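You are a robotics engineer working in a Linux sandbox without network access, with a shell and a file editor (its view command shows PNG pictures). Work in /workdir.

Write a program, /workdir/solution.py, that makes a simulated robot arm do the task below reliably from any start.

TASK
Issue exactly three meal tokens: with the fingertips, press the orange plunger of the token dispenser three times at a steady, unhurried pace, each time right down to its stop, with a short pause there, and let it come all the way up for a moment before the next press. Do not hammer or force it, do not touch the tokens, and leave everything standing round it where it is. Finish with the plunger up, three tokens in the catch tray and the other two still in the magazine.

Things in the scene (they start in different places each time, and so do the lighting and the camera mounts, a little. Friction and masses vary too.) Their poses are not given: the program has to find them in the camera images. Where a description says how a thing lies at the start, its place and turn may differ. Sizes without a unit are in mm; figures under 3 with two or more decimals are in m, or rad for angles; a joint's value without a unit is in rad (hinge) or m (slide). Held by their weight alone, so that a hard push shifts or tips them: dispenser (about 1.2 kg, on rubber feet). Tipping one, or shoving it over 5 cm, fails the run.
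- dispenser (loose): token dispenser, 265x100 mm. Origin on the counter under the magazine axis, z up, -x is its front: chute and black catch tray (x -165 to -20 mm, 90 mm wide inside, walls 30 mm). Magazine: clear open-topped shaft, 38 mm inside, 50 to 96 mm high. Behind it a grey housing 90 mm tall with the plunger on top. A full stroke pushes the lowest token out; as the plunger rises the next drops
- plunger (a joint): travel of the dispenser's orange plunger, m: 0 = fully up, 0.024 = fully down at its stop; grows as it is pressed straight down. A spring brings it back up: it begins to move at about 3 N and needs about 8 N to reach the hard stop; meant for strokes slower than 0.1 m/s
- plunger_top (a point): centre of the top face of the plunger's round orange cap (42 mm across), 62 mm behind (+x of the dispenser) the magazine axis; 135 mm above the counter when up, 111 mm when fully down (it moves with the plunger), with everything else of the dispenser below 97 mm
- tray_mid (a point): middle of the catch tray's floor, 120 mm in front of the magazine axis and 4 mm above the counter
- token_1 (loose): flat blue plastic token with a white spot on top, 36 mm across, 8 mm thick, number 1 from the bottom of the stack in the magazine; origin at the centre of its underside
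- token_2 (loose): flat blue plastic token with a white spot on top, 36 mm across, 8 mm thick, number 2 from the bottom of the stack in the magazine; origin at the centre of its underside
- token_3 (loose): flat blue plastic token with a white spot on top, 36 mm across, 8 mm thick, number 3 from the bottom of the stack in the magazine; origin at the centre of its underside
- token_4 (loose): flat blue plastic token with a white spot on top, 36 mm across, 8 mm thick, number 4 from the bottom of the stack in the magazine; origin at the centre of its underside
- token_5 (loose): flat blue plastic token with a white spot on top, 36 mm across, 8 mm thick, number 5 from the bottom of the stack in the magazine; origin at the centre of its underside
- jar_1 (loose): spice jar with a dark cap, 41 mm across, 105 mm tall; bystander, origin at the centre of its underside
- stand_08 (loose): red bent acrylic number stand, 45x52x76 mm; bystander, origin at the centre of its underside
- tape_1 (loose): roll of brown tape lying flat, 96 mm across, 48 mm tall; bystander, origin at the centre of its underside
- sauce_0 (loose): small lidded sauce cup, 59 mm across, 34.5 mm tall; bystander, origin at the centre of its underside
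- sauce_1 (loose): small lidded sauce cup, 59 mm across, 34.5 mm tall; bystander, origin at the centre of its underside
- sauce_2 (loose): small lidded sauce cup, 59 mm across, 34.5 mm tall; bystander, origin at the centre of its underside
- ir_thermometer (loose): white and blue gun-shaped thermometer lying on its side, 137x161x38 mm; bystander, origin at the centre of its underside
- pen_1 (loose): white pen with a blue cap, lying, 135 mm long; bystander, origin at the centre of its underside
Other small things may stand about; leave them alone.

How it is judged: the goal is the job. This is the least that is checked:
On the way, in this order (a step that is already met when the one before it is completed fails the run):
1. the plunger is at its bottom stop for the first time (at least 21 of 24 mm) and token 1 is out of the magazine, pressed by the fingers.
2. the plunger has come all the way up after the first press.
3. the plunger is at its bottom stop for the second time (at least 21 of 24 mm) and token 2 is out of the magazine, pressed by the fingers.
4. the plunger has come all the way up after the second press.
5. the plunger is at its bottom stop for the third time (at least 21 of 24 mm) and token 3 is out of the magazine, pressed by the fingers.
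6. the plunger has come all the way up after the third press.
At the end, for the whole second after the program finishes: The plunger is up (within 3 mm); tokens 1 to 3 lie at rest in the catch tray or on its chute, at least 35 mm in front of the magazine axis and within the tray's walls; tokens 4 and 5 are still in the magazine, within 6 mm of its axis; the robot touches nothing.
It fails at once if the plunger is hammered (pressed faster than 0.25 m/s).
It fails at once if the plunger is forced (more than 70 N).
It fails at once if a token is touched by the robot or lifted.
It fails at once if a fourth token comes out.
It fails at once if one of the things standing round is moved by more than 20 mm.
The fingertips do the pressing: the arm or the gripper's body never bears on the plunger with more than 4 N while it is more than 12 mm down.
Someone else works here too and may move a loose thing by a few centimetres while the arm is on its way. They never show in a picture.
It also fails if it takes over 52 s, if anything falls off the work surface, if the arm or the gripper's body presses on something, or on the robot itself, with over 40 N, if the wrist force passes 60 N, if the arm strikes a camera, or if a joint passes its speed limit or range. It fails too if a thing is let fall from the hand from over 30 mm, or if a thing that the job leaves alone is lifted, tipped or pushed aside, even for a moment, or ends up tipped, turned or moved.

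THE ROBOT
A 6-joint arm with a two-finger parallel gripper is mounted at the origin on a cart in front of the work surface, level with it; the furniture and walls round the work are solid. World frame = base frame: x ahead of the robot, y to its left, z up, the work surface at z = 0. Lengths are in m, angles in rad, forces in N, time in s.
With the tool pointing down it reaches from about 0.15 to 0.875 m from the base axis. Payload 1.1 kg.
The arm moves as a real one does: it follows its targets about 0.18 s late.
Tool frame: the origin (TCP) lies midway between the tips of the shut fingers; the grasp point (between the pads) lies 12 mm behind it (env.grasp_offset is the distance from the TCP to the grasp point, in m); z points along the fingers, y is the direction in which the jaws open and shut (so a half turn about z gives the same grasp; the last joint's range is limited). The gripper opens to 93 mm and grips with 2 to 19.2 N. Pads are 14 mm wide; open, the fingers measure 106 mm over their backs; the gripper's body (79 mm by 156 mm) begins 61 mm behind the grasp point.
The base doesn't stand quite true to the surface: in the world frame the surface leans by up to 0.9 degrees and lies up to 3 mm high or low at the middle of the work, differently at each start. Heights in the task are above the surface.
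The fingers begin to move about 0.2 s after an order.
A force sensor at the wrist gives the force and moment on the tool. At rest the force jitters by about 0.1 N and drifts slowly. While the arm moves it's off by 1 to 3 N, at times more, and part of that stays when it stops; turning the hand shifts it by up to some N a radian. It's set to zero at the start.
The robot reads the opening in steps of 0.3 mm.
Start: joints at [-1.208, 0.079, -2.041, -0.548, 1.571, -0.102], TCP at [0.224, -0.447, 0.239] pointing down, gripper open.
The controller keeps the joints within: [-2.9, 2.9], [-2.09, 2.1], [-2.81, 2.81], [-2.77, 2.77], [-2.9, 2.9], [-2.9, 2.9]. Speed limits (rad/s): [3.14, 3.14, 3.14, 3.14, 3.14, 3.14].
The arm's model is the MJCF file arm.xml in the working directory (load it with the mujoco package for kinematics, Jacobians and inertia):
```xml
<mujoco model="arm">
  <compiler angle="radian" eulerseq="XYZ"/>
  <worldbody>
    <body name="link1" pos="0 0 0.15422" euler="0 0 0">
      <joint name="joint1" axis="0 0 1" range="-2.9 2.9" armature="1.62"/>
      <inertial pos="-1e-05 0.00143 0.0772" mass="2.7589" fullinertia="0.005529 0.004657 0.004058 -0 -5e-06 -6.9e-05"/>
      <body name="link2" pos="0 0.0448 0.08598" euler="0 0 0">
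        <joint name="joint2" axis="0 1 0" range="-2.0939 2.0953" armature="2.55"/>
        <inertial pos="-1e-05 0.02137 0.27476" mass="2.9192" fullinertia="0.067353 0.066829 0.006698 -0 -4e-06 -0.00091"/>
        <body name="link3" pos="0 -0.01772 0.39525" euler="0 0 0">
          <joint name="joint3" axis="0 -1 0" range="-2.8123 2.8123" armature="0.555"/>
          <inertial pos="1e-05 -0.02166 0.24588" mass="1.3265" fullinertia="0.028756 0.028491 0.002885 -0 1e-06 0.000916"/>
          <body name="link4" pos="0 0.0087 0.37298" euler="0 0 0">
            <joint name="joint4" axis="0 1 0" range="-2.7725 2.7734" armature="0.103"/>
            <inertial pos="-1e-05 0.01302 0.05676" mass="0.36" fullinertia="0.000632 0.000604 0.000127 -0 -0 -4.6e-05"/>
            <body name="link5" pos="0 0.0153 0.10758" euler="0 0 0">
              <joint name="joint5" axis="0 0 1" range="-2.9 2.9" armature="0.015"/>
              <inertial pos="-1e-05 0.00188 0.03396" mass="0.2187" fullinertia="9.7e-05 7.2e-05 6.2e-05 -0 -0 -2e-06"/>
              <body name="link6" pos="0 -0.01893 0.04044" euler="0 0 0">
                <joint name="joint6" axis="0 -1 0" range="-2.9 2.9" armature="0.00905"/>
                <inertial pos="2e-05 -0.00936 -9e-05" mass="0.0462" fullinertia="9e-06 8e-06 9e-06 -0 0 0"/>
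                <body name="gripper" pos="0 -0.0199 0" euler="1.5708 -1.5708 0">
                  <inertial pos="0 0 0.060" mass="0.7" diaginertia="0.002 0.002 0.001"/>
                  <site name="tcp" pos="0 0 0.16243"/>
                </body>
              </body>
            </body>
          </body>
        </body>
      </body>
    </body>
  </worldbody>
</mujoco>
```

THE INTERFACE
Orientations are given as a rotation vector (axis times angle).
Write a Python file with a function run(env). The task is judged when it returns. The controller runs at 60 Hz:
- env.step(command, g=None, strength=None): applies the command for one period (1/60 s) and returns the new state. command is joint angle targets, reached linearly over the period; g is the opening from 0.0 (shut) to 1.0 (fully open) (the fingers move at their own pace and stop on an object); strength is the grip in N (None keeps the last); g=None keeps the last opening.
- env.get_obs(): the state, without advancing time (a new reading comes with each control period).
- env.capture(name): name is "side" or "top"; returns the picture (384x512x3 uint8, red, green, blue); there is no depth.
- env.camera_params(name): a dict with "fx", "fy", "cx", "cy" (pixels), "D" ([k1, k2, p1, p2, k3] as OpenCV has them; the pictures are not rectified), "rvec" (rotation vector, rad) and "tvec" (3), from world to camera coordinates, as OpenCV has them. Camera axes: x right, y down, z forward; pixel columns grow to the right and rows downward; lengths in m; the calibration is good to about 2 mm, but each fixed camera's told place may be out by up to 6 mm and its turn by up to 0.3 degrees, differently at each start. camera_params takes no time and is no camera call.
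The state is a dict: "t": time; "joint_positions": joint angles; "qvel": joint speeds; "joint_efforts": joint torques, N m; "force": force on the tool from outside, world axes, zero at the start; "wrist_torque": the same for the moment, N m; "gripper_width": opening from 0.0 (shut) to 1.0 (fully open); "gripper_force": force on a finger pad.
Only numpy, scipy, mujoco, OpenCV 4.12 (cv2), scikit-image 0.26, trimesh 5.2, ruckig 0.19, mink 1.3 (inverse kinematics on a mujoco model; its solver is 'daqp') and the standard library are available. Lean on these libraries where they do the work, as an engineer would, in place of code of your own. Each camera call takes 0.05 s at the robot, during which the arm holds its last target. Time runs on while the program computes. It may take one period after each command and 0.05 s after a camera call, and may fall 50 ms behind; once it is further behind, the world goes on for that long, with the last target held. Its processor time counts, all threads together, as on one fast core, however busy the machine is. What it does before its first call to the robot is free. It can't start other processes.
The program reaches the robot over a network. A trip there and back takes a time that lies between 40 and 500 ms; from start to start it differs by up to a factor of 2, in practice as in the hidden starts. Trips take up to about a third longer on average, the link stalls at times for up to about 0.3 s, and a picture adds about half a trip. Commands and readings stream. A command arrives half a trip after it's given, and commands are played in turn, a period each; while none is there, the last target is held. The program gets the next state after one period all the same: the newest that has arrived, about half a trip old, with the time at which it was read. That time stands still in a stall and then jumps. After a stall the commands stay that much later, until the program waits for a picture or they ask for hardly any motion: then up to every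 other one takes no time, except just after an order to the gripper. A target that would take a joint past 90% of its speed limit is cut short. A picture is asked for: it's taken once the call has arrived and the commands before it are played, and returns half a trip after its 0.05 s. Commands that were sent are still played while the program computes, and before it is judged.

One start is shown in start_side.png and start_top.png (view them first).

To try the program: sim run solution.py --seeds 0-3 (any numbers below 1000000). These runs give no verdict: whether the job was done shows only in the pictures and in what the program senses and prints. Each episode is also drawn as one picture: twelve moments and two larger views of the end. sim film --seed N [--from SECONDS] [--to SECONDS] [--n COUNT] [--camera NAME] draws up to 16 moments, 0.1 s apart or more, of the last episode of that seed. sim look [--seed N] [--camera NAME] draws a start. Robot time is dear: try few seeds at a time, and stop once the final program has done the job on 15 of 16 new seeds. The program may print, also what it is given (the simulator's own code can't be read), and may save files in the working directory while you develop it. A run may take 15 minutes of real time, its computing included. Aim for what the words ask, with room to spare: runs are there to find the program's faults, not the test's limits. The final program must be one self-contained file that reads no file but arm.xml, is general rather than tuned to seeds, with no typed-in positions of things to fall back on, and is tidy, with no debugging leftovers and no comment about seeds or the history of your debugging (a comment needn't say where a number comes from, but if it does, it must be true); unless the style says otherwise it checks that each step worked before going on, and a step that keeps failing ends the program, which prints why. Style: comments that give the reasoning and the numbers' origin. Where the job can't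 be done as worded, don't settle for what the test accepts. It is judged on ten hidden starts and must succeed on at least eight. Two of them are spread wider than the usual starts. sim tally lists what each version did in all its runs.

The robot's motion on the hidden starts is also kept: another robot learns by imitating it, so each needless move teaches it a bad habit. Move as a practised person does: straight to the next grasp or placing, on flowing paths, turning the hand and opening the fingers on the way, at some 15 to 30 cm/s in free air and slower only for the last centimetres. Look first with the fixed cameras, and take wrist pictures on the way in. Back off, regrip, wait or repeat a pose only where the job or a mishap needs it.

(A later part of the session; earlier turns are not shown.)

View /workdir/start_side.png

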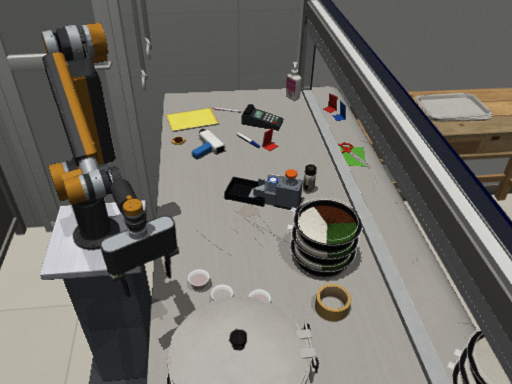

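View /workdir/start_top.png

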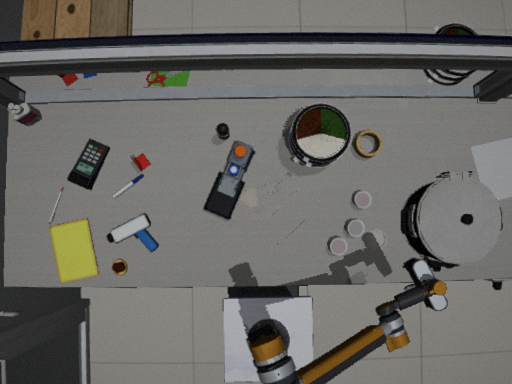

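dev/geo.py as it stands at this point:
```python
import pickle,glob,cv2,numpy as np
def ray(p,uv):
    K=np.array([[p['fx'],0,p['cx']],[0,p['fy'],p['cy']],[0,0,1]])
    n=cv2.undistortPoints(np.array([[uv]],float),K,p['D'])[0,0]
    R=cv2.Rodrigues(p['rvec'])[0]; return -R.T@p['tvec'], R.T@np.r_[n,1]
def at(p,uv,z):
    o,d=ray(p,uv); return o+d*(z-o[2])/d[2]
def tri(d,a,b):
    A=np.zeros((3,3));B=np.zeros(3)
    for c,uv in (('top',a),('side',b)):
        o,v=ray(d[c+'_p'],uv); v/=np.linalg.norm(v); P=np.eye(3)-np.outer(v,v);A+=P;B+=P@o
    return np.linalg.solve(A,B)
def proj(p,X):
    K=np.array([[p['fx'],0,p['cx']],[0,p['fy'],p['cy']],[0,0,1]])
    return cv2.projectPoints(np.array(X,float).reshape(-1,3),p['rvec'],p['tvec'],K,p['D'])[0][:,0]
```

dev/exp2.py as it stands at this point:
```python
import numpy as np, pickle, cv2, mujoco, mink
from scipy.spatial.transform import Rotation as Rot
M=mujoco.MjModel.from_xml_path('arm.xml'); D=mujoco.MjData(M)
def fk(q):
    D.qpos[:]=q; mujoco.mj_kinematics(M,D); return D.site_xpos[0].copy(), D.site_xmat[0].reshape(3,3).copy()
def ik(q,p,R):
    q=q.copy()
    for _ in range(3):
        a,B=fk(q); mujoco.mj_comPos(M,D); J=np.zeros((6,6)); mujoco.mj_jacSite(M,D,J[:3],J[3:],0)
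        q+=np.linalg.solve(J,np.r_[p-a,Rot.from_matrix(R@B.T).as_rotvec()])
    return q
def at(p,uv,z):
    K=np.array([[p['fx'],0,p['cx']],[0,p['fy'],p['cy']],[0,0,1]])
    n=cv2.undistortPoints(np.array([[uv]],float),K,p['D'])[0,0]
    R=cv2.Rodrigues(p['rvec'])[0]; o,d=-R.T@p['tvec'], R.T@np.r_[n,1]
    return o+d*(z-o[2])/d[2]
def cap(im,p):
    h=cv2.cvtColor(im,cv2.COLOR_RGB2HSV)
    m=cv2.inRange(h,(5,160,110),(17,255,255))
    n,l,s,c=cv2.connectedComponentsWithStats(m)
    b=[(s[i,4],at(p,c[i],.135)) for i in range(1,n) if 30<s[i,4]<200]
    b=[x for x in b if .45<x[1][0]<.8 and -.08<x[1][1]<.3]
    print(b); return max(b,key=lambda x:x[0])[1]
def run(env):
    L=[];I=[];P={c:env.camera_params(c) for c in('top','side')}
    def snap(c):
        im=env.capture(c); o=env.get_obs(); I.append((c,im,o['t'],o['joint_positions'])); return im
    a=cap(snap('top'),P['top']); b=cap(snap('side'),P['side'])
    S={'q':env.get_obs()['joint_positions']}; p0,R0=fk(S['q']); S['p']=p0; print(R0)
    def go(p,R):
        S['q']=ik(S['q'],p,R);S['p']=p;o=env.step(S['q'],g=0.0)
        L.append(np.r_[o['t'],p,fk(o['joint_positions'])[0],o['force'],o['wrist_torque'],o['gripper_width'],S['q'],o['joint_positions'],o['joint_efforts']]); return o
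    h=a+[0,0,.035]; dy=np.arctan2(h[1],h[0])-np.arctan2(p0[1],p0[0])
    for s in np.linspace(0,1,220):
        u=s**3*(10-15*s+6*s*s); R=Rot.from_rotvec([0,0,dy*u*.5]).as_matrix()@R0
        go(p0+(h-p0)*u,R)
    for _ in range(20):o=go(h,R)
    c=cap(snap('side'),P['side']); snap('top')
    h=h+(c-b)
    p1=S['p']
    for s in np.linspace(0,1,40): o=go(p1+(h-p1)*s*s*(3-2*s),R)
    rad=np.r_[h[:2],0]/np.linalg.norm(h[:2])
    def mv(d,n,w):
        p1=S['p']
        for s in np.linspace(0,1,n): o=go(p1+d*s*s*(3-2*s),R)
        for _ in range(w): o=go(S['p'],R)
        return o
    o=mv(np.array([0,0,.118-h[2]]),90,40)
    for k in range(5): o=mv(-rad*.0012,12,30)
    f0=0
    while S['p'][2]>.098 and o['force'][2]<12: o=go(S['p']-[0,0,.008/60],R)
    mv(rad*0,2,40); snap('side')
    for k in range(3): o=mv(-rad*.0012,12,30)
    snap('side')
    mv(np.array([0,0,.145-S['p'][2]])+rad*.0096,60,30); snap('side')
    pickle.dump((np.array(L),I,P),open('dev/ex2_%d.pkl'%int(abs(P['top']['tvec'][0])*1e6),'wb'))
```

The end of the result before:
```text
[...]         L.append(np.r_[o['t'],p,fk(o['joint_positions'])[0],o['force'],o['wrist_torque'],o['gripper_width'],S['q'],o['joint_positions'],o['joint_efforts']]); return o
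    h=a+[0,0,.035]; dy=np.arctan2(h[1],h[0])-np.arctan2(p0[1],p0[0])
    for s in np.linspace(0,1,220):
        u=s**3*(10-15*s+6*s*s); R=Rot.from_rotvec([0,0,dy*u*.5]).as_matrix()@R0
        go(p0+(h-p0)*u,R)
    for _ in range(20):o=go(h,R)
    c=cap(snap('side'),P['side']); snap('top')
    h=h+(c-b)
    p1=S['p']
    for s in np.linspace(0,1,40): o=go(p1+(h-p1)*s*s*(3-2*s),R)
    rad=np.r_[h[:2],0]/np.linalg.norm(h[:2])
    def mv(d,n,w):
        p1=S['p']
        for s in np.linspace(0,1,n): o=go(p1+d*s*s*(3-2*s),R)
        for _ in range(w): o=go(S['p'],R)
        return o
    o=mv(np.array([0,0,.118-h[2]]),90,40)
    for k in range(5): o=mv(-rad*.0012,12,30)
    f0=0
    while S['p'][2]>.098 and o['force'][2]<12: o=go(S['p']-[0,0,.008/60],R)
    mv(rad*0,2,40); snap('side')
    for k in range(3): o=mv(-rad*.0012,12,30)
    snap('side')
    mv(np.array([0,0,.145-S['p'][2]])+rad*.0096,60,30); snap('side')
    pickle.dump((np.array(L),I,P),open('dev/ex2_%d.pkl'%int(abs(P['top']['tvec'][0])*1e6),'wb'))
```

```bash
cd /workdir; sed -i 's/(5,160,110),(17,255,255)/(5,160,40),(16,255,255)/' dev/exp2.py
sim run dev/exp2.py --seeds 3-4 ; cd dev; python -c "
from geo import *
np.set_printoptions(precision=2,suppress=True,linewidth=220)
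for f in sorted(glob.glob('ex2_*.pkl')):
  L,I,P=pickle.load(open(f,'rb'))
  print(f)
  for r in L[280::14]: print('%.2f'%r[0],r[1:4]*1e3,r[4:7]*1e3,r[7:10],(r[20:26]-r[14:20])*1e3,r[27:30])
"
```

```bash
cd /workdir; mkdir -p dev/looks; for s in $(seq 10 39); do for c in top side; do f=$(sim look --seed $s --camera $c | awk '{print $2}'); mv $f dev/looks/${c}_$s.png; done; done; python -c "
import cv2,numpy as np
for c,(y,x) in (('top',(100,175)),('side',(125,205))):
  t=[cv2.resize(cv2.imread(f'dev/looks/{c}_{s}.png')[y:y+150,x:x+150],None,fx=2,fy=2,interpolation=cv2.INTER_CUBIC) for s in range(10,40)]
  cv2.imwrite(f'/tmp/{c}.png',np.vstack([np.hstack(t[i:i+6]) for i in range(0,30,6)]))
"
```

View /tmp/top.png

View /tmp/side.png

```text
seed 3: ran (19.31 s)
  peaks (forces smoothed over 0.04 s; joint_speed as a share of its limit): {'wrist_N': 29.14, 'joint_speed': 0.26}
  printed:
    [(np.int32(112), array([0.55110006, 0.13745527, 0.135     ]))]
    [(np.int32(78), array([0.55367758, 0.12472917, 0.135     ]))]
    [[ 4.48244328e-01 -8.93910649e-01 -8.79472256e-04]
     [-8.93907526e-01 -4.48245104e-01  2.37939494e-03]
     [-2.52118560e-03 -2.80383416e-04 -9.99996782e-01]]
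    [(np.int32(71), array([0.55368277, 0.12335   , 0.135     ]))]
seed 4: ran (18.87 s)
  peaks (forces smoothed over 0.04 s; joint_speed as a share of its limit): {'wrist_N': 25.88, 'joint_speed': 0.21}
  printed:
    [(np.int32(76), array([ 0.68793504, -0.00301059,  0.135     ]))]
    [(np.int32(94), array([ 0.69006694, -0.00993309,  0.135     ]))]
    [[ 4.48231897e-01 -8.93917189e-01 -4.74241524e-04]
     [-8.93916313e-01 -4.48232126e-01  1.25937067e-03]
     [-1.33834338e-03 -1.40557869e-04 -9.99999095e-01]]
    [(np.int32(90), array([ 0.69034643, -0.01146669,  0.135     ]))]
seed 3 drawn, picture: /workdir/pics/film_10_3.png
seed 4 drawn, picture: /workdir/pics/film_10_4.png
2 run
ex2_46496.pkl
5.38 [551.11 136.08 170.  ] [551.12 137.38 170.01] [-0.31 -0.13 -0.18] [2.25 0.66 0.98 0.31 0.07 1.09] [-12.72   7.73  -1.42]
5.62 [551.11 136.08 166.54] [551.34 136.49 170.01] [-0.09 -0.06 -0.42] [ 0.63 -5.41  4.23  9.62  0.07  0.22] [-12.63   6.68  -1.78]
5.85 [551.11 136.08 157.8 ] [551.37 136.2  167.57] [-0.23 -0.06 -0.34] [  0.11 -17.09   8.83  24.8    0.07   0.05] [-10.72   6.45  -1.88]
6.08 [551.11 136.08 146.19] [551.19 136.11 159.79] [-0.1  -0.25 -0.03] [  0.01 -25.    11.4   36.12   0.07   0.02] [-10.89   6.36  -1.88]
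6.33 [551.11 136.08 134.15] [551.12 136.09 147.78] [-0.49  0.1  -0.24] [ -0.01 -26.11  10.35  36.57   0.07   0.  ] [-11.29   6.22  -1.87]
6.56 [551.11 136.08 124.1 ] [551.1  136.09 135.84] [-0.3   0.03 -0.07] [ -0.   -23.23   8.02  31.47   0.07   0.  ] [-11.75   6.08  -1.88]
6.78 [551.11 136.08 118.47] [551.33 136.13 126.91] [-3.4  -0.36  4.62] [  0.   -16.72   5.12  20.74   0.07  -0.  ] [-9.77  5.71 -1.85]
7.01 [551.11 136.08 118.  ] [551.43 136.15 120.38] [-3.88 -0.8   5.5 ] [ 0.01 -4.33  1.45  4.41  0.09 -0.  ] [-9.88  5.43 -1.76]
7.24 [551.11 136.08 118.  ] [551.45 136.15 118.84] [-3.93 -0.8   5.59] [ 0.01 -1.16  0.47  0.03  0.09 -0.  ] [-9.41  5.39 -1.78]
7.48 [551.11 136.08 118.  ] [551.46 136.15 118.72] [-4.38 -0.94  5.57] [ 0.01 -0.93  0.35 -0.4   0.09 -0.  ] [-9.3   5.38 -1.79]
7.72 [549.97 135.8  118.  ] [551.46 136.15 118.71] [-4.39 -0.98  5.6 ] [0.2  1.24 3.94 1.   0.09 0.19] [-9.47  5.34 -1.78]
7.95 [549.94 135.79 118.  ] [551.38 136.14 118.61] [-1.79 -0.4   5.68] [ 0.19  1.27  2.77 -1.56  0.09  0.03] [-12.66   4.16  -1.23]
8.18 [549.94 135.79 118.  ] [551.36 136.14 118.58] [-1.11 -0.31  5.59] [ 0.19  1.27  2.43 -2.29  0.1  -0.02] [-12.97   3.91  -1.15]
8.41 [548.8  135.51 118.  ] [551.36 136.14 118.58] [-0.92 -0.45  5.67] [ 0.38  3.42  6.   -0.91  0.1   0.17] [-13.05   3.88  -1.14]
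8.66 [548.78 135.5  118.  ] [551.28 136.09 118.85] [1.44 0.89 5.12] [ 0.26  2.62  4.67 -3.24  0.3   0.04] [-14.04   2.82  -0.65]
8.89 [548.78 135.5  118.  ] [551.26 136.09 119.12] [1.95 1.06 4.99] [ 0.23  1.98  4.17 -3.94  0.38  0.02] [-14.09   2.62  -0.57]
9.11 [547.64 135.22 118.  ] [551.25 136.08 119.14] [1.87 1.25 5.07] [ 0.41  4.08  7.73 -2.57  0.39  0.21] [-14.18   2.57  -0.56]
9.34 [547.61 135.21 118.  ] [551.16 136.06 119.78] [3.6  1.19 4.99] [ 0.41  2.49  6.27 -4.72  0.38  0.1 ] [-13.74   1.67  -0.14]
9.58 [547.61 135.21 118.  ] [551.13 136.04 120.05] [4.44 1.62 4.91] [ 0.25  1.82  5.75 -5.41  0.74  0.05] [-13.84   1.46  -0.06]
9.82 [546.47 134.93 118.  ] [551.12 136.04 120.07] [4.65 1.64 4.98] [ 0.44  3.93  9.3  -3.99  0.74  0.24] [-13.93   1.37  -0.09]
10.05 [546.45 134.93 118.  ] [550.51 135.86 120.26] [4.94 1.84 4.75] [ 0.29  2.37  7.07 -5.35  0.74  0.12] [-13.64   1.24   0.03]
10.28 [546.45 134.93 118.  ] [550.27 135.78 120.32] [5.09 1.7  5.14] [ 0.22  1.78  6.22 -5.72  0.74  0.12] [-13.71   1.1    0.01]
10.52 [545.31 134.64 118.  ] [550.27 135.78 120.33] [5.18 1.58 4.98] [ 0.41  3.89  9.73 -4.46  0.74  0.31] [-13.84   1.05   0.08]
10.73 [545.28 134.64 118.  ] [549.43 135.55 120.29] [5.35 1.5  4.54] [ 0.24  2.44  7.24 -5.35  0.72  0.12] [-13.56   1.2    0.05]
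10.98 [545.28 134.64 118.  ] [549.15 135.46 120.34] [5.37 1.6  4.99] [ 0.16  1.78  6.24 -5.85  0.73  0.1 ] [-13.68   1.1    0.08]
11.21 [545.28 134.64 116.53] [549.15 135.47 120.36] [5.44 1.64 4.88] [ 0.17 -1.31  7.04 -2.07  0.72  0.1 ] [-13.47   1.07   0.09]
11.44 [545.28 134.64 114.67] [549.16 135.47 120.34] [4.72 1.55 4.79] [ 0.17 -5.2   7.44  1.22  0.72  0.11] [-9.53  1.27 -0.04]
11.69 [545.28 134.64 112.8 ] [549.19 135.47 119.29] [4.17 1.65 5.16] [ 0.17 -6.95  7.14  1.5   0.72  0.1 ] [-8.26  1.41 -0.07]
11.92 [545.28 134.64 110.93] [549.24 135.48 117.61] [3.93 1.5  5.96] [ 0.17 -7.33  7.17  1.71  0.72  0.1 ] [-7.95  1.38 -0.09]
12.15 [545.28 134.64 109.07] [549.27 135.49 115.81] [3.39 1.34 6.43] [ 0.17 -7.48  7.15  1.7   0.73  0.1 ] [-7.83  1.34 -0.1 ]
12.38 [545.28 134.64 107.2 ] [549.3 135.5 114. ] [3.12 1.4  6.9 ] [ 0.17 -7.62  7.14  1.68  0.74  0.1 ] [-7.69  1.31 -0.09]
12.60 [545.28 134.64 105.33] [549.33 135.5  112.33] [2.94 1.46 7.21] [ 0.17 -8.03  7.18  2.01  0.74  0.1 ] [-7.56  1.24 -0.07]
12.85 [545.28 134.64 103.47] [549.37 135.51 110.4 ] [2.48 1.23 7.44] [ 0.18 -7.9   7.09  1.64  0.75  0.1 ] [-7.37  1.21 -0.07]
13.07 [545.28 134.64 101.6 ] [549.48 135.53 108.82] [-0.99  0.57 12.01] [ 0.19 -8.38  7.18  1.72  0.71  0.1 ] [-5.97  1.04 -0.06]
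13.31 [545.28 134.64 101.6 ] [549.73 135.53 108.59] [-9.46 -1.14 22.4 ] [ 0.19 -7.55  6.12 -2.65  0.57  0.09] [-0.86  1.26 -0.24]
13.55 [545.28 134.64 101.6 ] [549.79 135.54 108.53] [-11.66  -1.63  25.13] [ 0.19 -7.33  5.53 -4.56  0.54 -0.04] [ 0.45  1.39 -0.32]
13.78 [545.28 134.64 101.6 ] [549.8  135.54 108.53] [-11.93  -1.85  25.14] [ 0.19 -7.32  5.46 -4.75  0.54 -0.04] [ 0.51  1.4  -0.32]
14.21 [544.12 134.35 101.6 ] [549.79 135.54 108.52] [-11.73  -1.76  25.32] [ 0.39 -5.22  9.1  -3.27  0.54  0.16] [-0.16  1.19 -0.28]
14.44 [544.12 134.35 101.6 ] [549.75 135.53 108.49] [-10.09  -1.46  26.68] [ 0.38 -5.28  7.83 -6.13  0.53  0.01] [-2.8   0.01  0.28]
14.68 [544.12 134.35 101.6 ] [549.75 135.53 108.49] [-10.17  -1.58  26.94] [ 0.38 -5.28  7.62 -6.62  0.53 -0.02] [-3.01 -0.16  0.35]
14.92 [542.95 134.06 101.6 ] [549.74 135.53 108.49] [-9.88 -1.66 26.98] [ 0.58 -3.19 11.18 -5.31  0.53  0.18] [-3.72 -0.39  0.38]
14.93 [542.95 134.06 101.6 ] [549.74 135.53 108.49] [-9.51 -1.43 26.9 ] [ 0.58 -3.21 11.11 -5.44  0.54  0.18] [-3.56 -0.47  0.43]
15.38 [542.95 134.06 101.6 ] [549.57 135.51 108.6 ] [-3.15 -0.34 21.75] [ 0.57 -3.79  9.43 -8.34  0.59  0.01] [-5.3  -1.52  0.94]
15.60 [541.79 133.77 101.6 ] [549.56 135.49 108.61] [-2.73  0.39 21.15] [ 0.71 -1.73 13.01 -6.92  0.67  0.21] [-5.6  -1.67  0.95]
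15.85 [541.79 133.77 101.6 ] [549.4  135.45 108.71] [ 3.32  1.76 16.71] [ 0.51 -2.29 11.43 -9.53  1.15  0.06] [-7.37 -2.69  1.41]
16.07 [541.79 133.77 101.6 ] [549.39 135.44 108.72] [ 3.86  1.91 16.25] [ 0.48 -2.35 11.2  -9.97  1.22  0.03] [-7.52 -2.83  1.48]
16.50 [542.94 134.06 106.99] [549.38 135.45 108.73] [ 4.21  1.84 15.86] [  0.28   7.19   4.86 -25.87   1.23  -0.16] [-8.18 -2.55  1.72]
16.74 [545.85 134.78 120.55] [547.51 134.97 109.7 ] [7.09 1.23 6.43] [ -0.52  24.99 -11.07 -50.4    1.12  -0.65] [-13.88   1.69   1.23]
16.98 [549.03 135.56 135.35] [547.51 134.96 119.17] [2.53 1.04 4.47] [ -1.04  29.05 -19.74 -54.65   1.08  -1.19] [-14.71   4.69  -0.01]
17.21 [550.98 136.05 144.43] [547.53 134.92 131.01] [-1.49  0.38  2.1 ] [ -1.33  19.42 -18.24 -33.93   0.75  -0.86] [-15.79   7.84  -1.22]
17.43 [551.11 136.08 145.  ] [550.07 135.14 141.28] [-0.33 -0.17 -0.49] [-1.17  4.97 -4.95 -7.69 -0.54 -0.25] [-16.27   7.94  -1.29]
17.68 [551.11 136.08 145.  ] [550.83 135.77 144.32] [ 0.01 -0.33 -0.3 ] [-0.27  0.75 -0.81 -0.54 -0.54 -0.07] [-17.05   8.29  -1.29]
ex2_49920.pkl
5.31 [688.21  -4.54 170.  ] [688.14  -3.09 170.  ] [ 0.46 -0.16  0.04] [ 2.1  -0.18 -0.31 -0.13  0.    0.94] [-15.7    9.55  -1.3 ]
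5.53 [688.21  -4.54 166.54] [688.19  -4.09 169.89] [ 0.52 -0.11 -0.08] [ 0.66 -4.51  2.97  7.62 -0.01  0.21] [-15.41   9.34  -1.5 ]
5.78 [688.21  -4.54 157.8 ] [688.98  -4.53 167.3 ] [ 0.1  -0.25  0.48] [  0.11 -11.78   9.19  19.12  -0.01   0.05] [-15.     7.07  -1.86]
6.01 [688.21  -4.54 146.19] [688.4   -4.55 158.15] [ 0.45 -0.44 -0.19] [  0.01 -16.58   9.68  26.03  -0.     0.02] [-15.52   7.24  -1.88]
6.24 [688.21  -4.54 134.15] [688.28  -4.55 146.96] [ 0.2  -0.03  0.28] [ -0.   -18.67   9.08  27.75  -0.     0.  ] [-15.65   7.15  -1.9 ]
6.47 [688.21  -4.54 124.1 ] [688.34  -4.55 135.35] [-2.89 -0.12  3.14] [  0.01 -16.85   7.14  23.66  -0.01   0.01] [-14.33   6.62  -1.95]
6.69 [688.21  -4.54 118.47] [688.34  -4.56 126.79] [-4.72  0.09  5.57] [  0.01 -12.76   4.43  16.26  -0.04   0.01] [-13.18   6.76  -2.14]
6.94 [688.21  -4.54 118.  ] [688.3   -4.56 120.25] [-5.58  0.36  6.97] [ 0.01 -3.47  0.85  3.46 -0.07  0.01] [-13.06   6.73  -2.15]
7.17 [688.21  -4.54 118.  ] [688.31  -4.56 119.07] [-6.11  0.04  6.85] [ 0.01 -1.65  0.11  0.77 -0.07  0.01] [-12.58   6.72  -2.18]
7.40 [688.21  -4.54 118.  ] [688.31  -4.56 118.98] [-5.84  0.14  6.98] [ 0.01 -1.52  0.02  0.47 -0.07  0.02] [-12.51   6.71  -2.2 ]
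7.62 [687.04  -4.54 118.  ] [688.31  -4.56 118.98] [-5.89  0.17  6.83] [ 0.13  0.82  4.31  2.41 -0.07  0.14] [-12.58   6.67  -2.21]
7.88 [687.01  -4.54 118.  ] [688.2   -4.58 118.69] [-2.79 -0.23  6.75] [ 0.12  0.85  2.65 -0.73 -0.13  0.14] [-16.13   5.46  -1.57]
8.11 [687.01  -4.54 118.  ] [688.18  -4.58 118.62] [-2.27 -0.15  6.86] [ 0.12  0.85  2.17 -1.65 -0.13  0.15] [-16.5    5.17  -1.46]
8.34 [685.84  -4.53 118.  ] [688.17  -4.58 118.61] [-2.25 -0.28  6.62] [ 0.24  3.18  6.38  0.17 -0.13  0.27] [-16.78   5.07  -1.44]
8.57 [685.81  -4.53 118.  ] [688.07  -4.61 118.98] [0.87 0.13 5.9 ] [ 0.09  2.07  4.49 -2.83  0.18  0.08] [-17.4    4.09  -0.88]
8.79 [685.81  -4.53 118.  ] [688.05  -4.62 119.24] [ 1.41 -0.13  6.03] [ 0.07  1.5   3.94 -3.59  0.23  0.05] [-17.47   3.88  -0.8 ]
9.03 [684.64  -4.52 118.  ] [688.05  -4.62 119.26] [ 1.74 -0.1   6.11] [ 0.2   3.77  8.13 -1.76  0.23  0.17] [-17.59   3.8   -0.79]
9.28 [684.61  -4.52 118.  ] [687.95  -4.62 120.03] [ 3.91 -0.35  6.06] [ 0.19  1.99  6.18 -4.52  0.23  0.03] [-17.12   2.9   -0.29]
9.51 [684.61  -4.52 118.  ] [687.93  -4.62 120.32] [ 4.27 -0.34  6.15] [ 0.19  1.36  5.57 -5.34  0.23 -0.01] [-17.25   2.66  -0.21]
9.73 [683.44  -4.51 118.  ] [687.92  -4.62 120.34] [ 4.41 -0.43  6.06] [ 0.32  3.63  9.75 -3.52  0.22  0.11] [-17.37   2.59  -0.18]
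9.95 [683.41  -4.51 118.  ] [687.79  -4.64 121.  ] [ 6.53 -0.33  5.91] [ 0.12  2.01  7.9  -5.99  0.73 -0.03] [-16.93   1.76   0.25]
10.20 [683.41  -4.51 118.  ] [687.51  -4.64 121.12] [6.59 0.15 5.74] [ 0.09  1.25  6.78 -6.57  0.72 -0.03] [-16.99   1.78   0.21]
10.44 [682.24  -4.5  118.  ] [687.48  -4.64 121.11] [ 6.39 -0.01  5.93] [ 0.22  3.51 10.93 -4.63  0.72  0.09] [-17.19   1.75   0.16]
10.68 [682.21  -4.5  118.  ] [686.55  -4.6  121.12] [ 6.62 -0.07  5.83] [ 0.17  1.72  7.66 -6.13  0.72 -0.03] [-16.86   1.85   0.18]
10.90 [682.21  -4.5  118.  ] [686.33  -4.61 121.13] [5.97 0.15 5.77] [ 0.12  1.24  6.81 -6.57  0.73 -0.03] [-16.99   1.74   0.23]
11.13 [682.21  -4.5  116.53] [686.31  -4.61 121.13] [6.39 0.23 5.84] [ 0.12 -1.13  7.47 -3.57  0.73 -0.03] [-16.46   1.74   0.21]
11.36 [682.21  -4.5  114.67] [686.33  -4.61 121.03] [5.61 0.12 5.84] [ 0.13 -4.1   7.48 -1.83  0.73 -0.03] [-12.28   2.04   0.08]
11.60 [682.21  -4.5  112.8 ] [686.34  -4.61 119.93] [5.05 0.16 6.04] [ 0.13 -5.46  7.2  -1.58  0.73 -0.03] [-11.39   2.17  -0.01]
11.84 [682.21  -4.5  110.93] [686.35  -4.61 118.15] [4.56 0.1  7.04] [ 0.13 -5.65  7.17 -1.5   0.72 -0.03] [-10.98   2.18  -0.05]
12.07 [682.21  -4.5  109.07] [686.35  -4.61 116.39] [4.07 0.2  7.43] [ 0.13 -5.87  7.12 -1.39  0.71 -0.03] [-10.83   2.17  -0.09]
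12.30 [682.21  -4.5  107.2 ] [686.35  -4.61 114.65] [3.51 0.08 7.59] [ 0.13 -6.12  7.09 -1.18  0.7  -0.03] [-10.67   2.16  -0.11]
12.54 [682.21  -4.5  105.33] [686.35  -4.61 113.01] [3.36 0.02 7.89] [ 0.13 -6.55  7.13 -0.71  0.69 -0.03] [-10.46   2.17  -0.15]
12.77 [682.21  -4.5  104.  ] [686.51  -4.62 112.46] [-2.36  0.6  14.18] [ 0.14 -7.67  7.19 -0.61  0.67 -0.01] [-7.26  2.   -0.34]
13.00 [682.21  -4.5  104.  ] [686.67  -4.62 112.32] [-8.63  1.12 20.46] [ 0.16 -7.36  6.48 -3.17  0.68 -0.02] [-3.89  2.   -0.63]
13.23 [682.21  -4.5  104.  ] [686.69  -4.62 112.3 ] [-9.39  1.29 21.07] [ 0.17 -7.35  6.22 -3.86  0.68 -0.02] [-3.49  2.04 -0.71]
13.64 [682.   -4.5 104. ] [686.7   -4.62 112.3 ] [-9.48  1.38 21.13] [ 0.19 -6.92  6.99 -3.57  0.68  0.01] [-3.46  2.04 -0.73]
13.88 [681.01  -4.5  104.  ] [686.69  -4.62 112.26] [-9.39  1.29 23.01] [ 0.3  -5.1   9.91 -3.2   0.68  0.12] [-5.79  1.24 -0.43]
14.12 [681.01  -4.5  104.  ] [686.65  -4.62 112.25] [-7.95  1.03 23.34] [ 0.29 -5.35  8.64 -5.63  0.67  0.12] [-6.82  0.44 -0.07]
14.35 [680.8  -4.5 104. ] [686.64  -4.62 112.25] [-7.5   1.03 23.32] [ 0.32 -4.97  9.27 -5.55  0.67  0.14] [-6.88  0.36 -0.02]
14.57 [679.81  -4.49 104.  ] [686.56  -4.62 112.29] [-4.46  0.79 21.12] [ 0.41 -3.41 11.92 -5.26  0.66  0.13] [-7.95 -0.13  0.28]
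14.82 [679.81  -4.49 104.  ] [686.45  -4.63 112.34] [-0.42  0.31 18.72] [ 0.4  -3.92 10.3  -7.96  0.65  0.01] [-9.01 -0.8   0.73]
15.04 [679.6   -4.49 104.  ] [686.45  -4.63 112.35] [-0.11  0.26 18.79] [ 0.42 -3.54 10.94 -7.85  0.65  0.03] [-9.08 -0.88  0.76]
15.28 [678.61  -4.48 104.  ] [686.37  -4.65 112.38] [ 2.61  0.17 17.07] [ 0.47 -1.97 13.66 -7.41  0.74  0.14] [-10.03  -1.34   1.02]
15.52 [678.61  -4.48 104.  ] [686.24  -4.67 112.44] [ 6.58  0.39 14.34] [  0.31  -2.53  11.96 -10.12   1.12  -0.  ] [-11.13  -2.02   1.47]
15.91 [678.69  -4.48 104.31] [686.23  -4.67 112.45] [ 6.98  0.45 14.25] [  0.29  -2.21  11.4  -11.19   1.15  -0.02] [-11.19  -2.09   1.52]
16.14 [680.55  -4.49 112.25] [686.2   -4.67 112.49] [ 7.83  0.23 12.23] [  0.08   7.01   0.88 -30.87   1.15  -0.23] [-12.46  -1.32   2.02]
16.38 [683.78  -4.51 126.06] [684.37  -4.57 113.09] [ 7.59 -0.44  6.69] [ -0.3   19.25 -17.01 -51.27   1.    -0.6 ] [-17.05   3.06   1.14]
16.59 [686.85  -4.54 139.17] [684.54  -4.55 120.62] [ 3.69 -0.77  4.73] [ -0.61  22.31 -25.84 -55.43   1.05  -0.93] [-18.05   5.49   0.06]
16.84 [688.21  -4.54 145.  ] [684.89  -4.55 132.2 ] [-2.54  1.17  3.15] [ -0.73  12.67 -18.26 -27.76   1.13  -0.74] [-19.53   8.71  -1.3 ]
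17.08 [688.21  -4.54 145.  ] [687.25  -5.07 141.78] [0.46 0.14 0.15] [-0.78  3.15 -3.94 -4.87 -0.32 -0.23] [-21.13   9.02  -1.29]
17.32 [688.21  -4.54 145.  ] [687.92  -5.12 144.23] [ 0.14 -0.04  0.25] [-0.77  0.73 -0.73 -0.41 -0.32 -0.07] [-21.53   9.28  -1.29]
```

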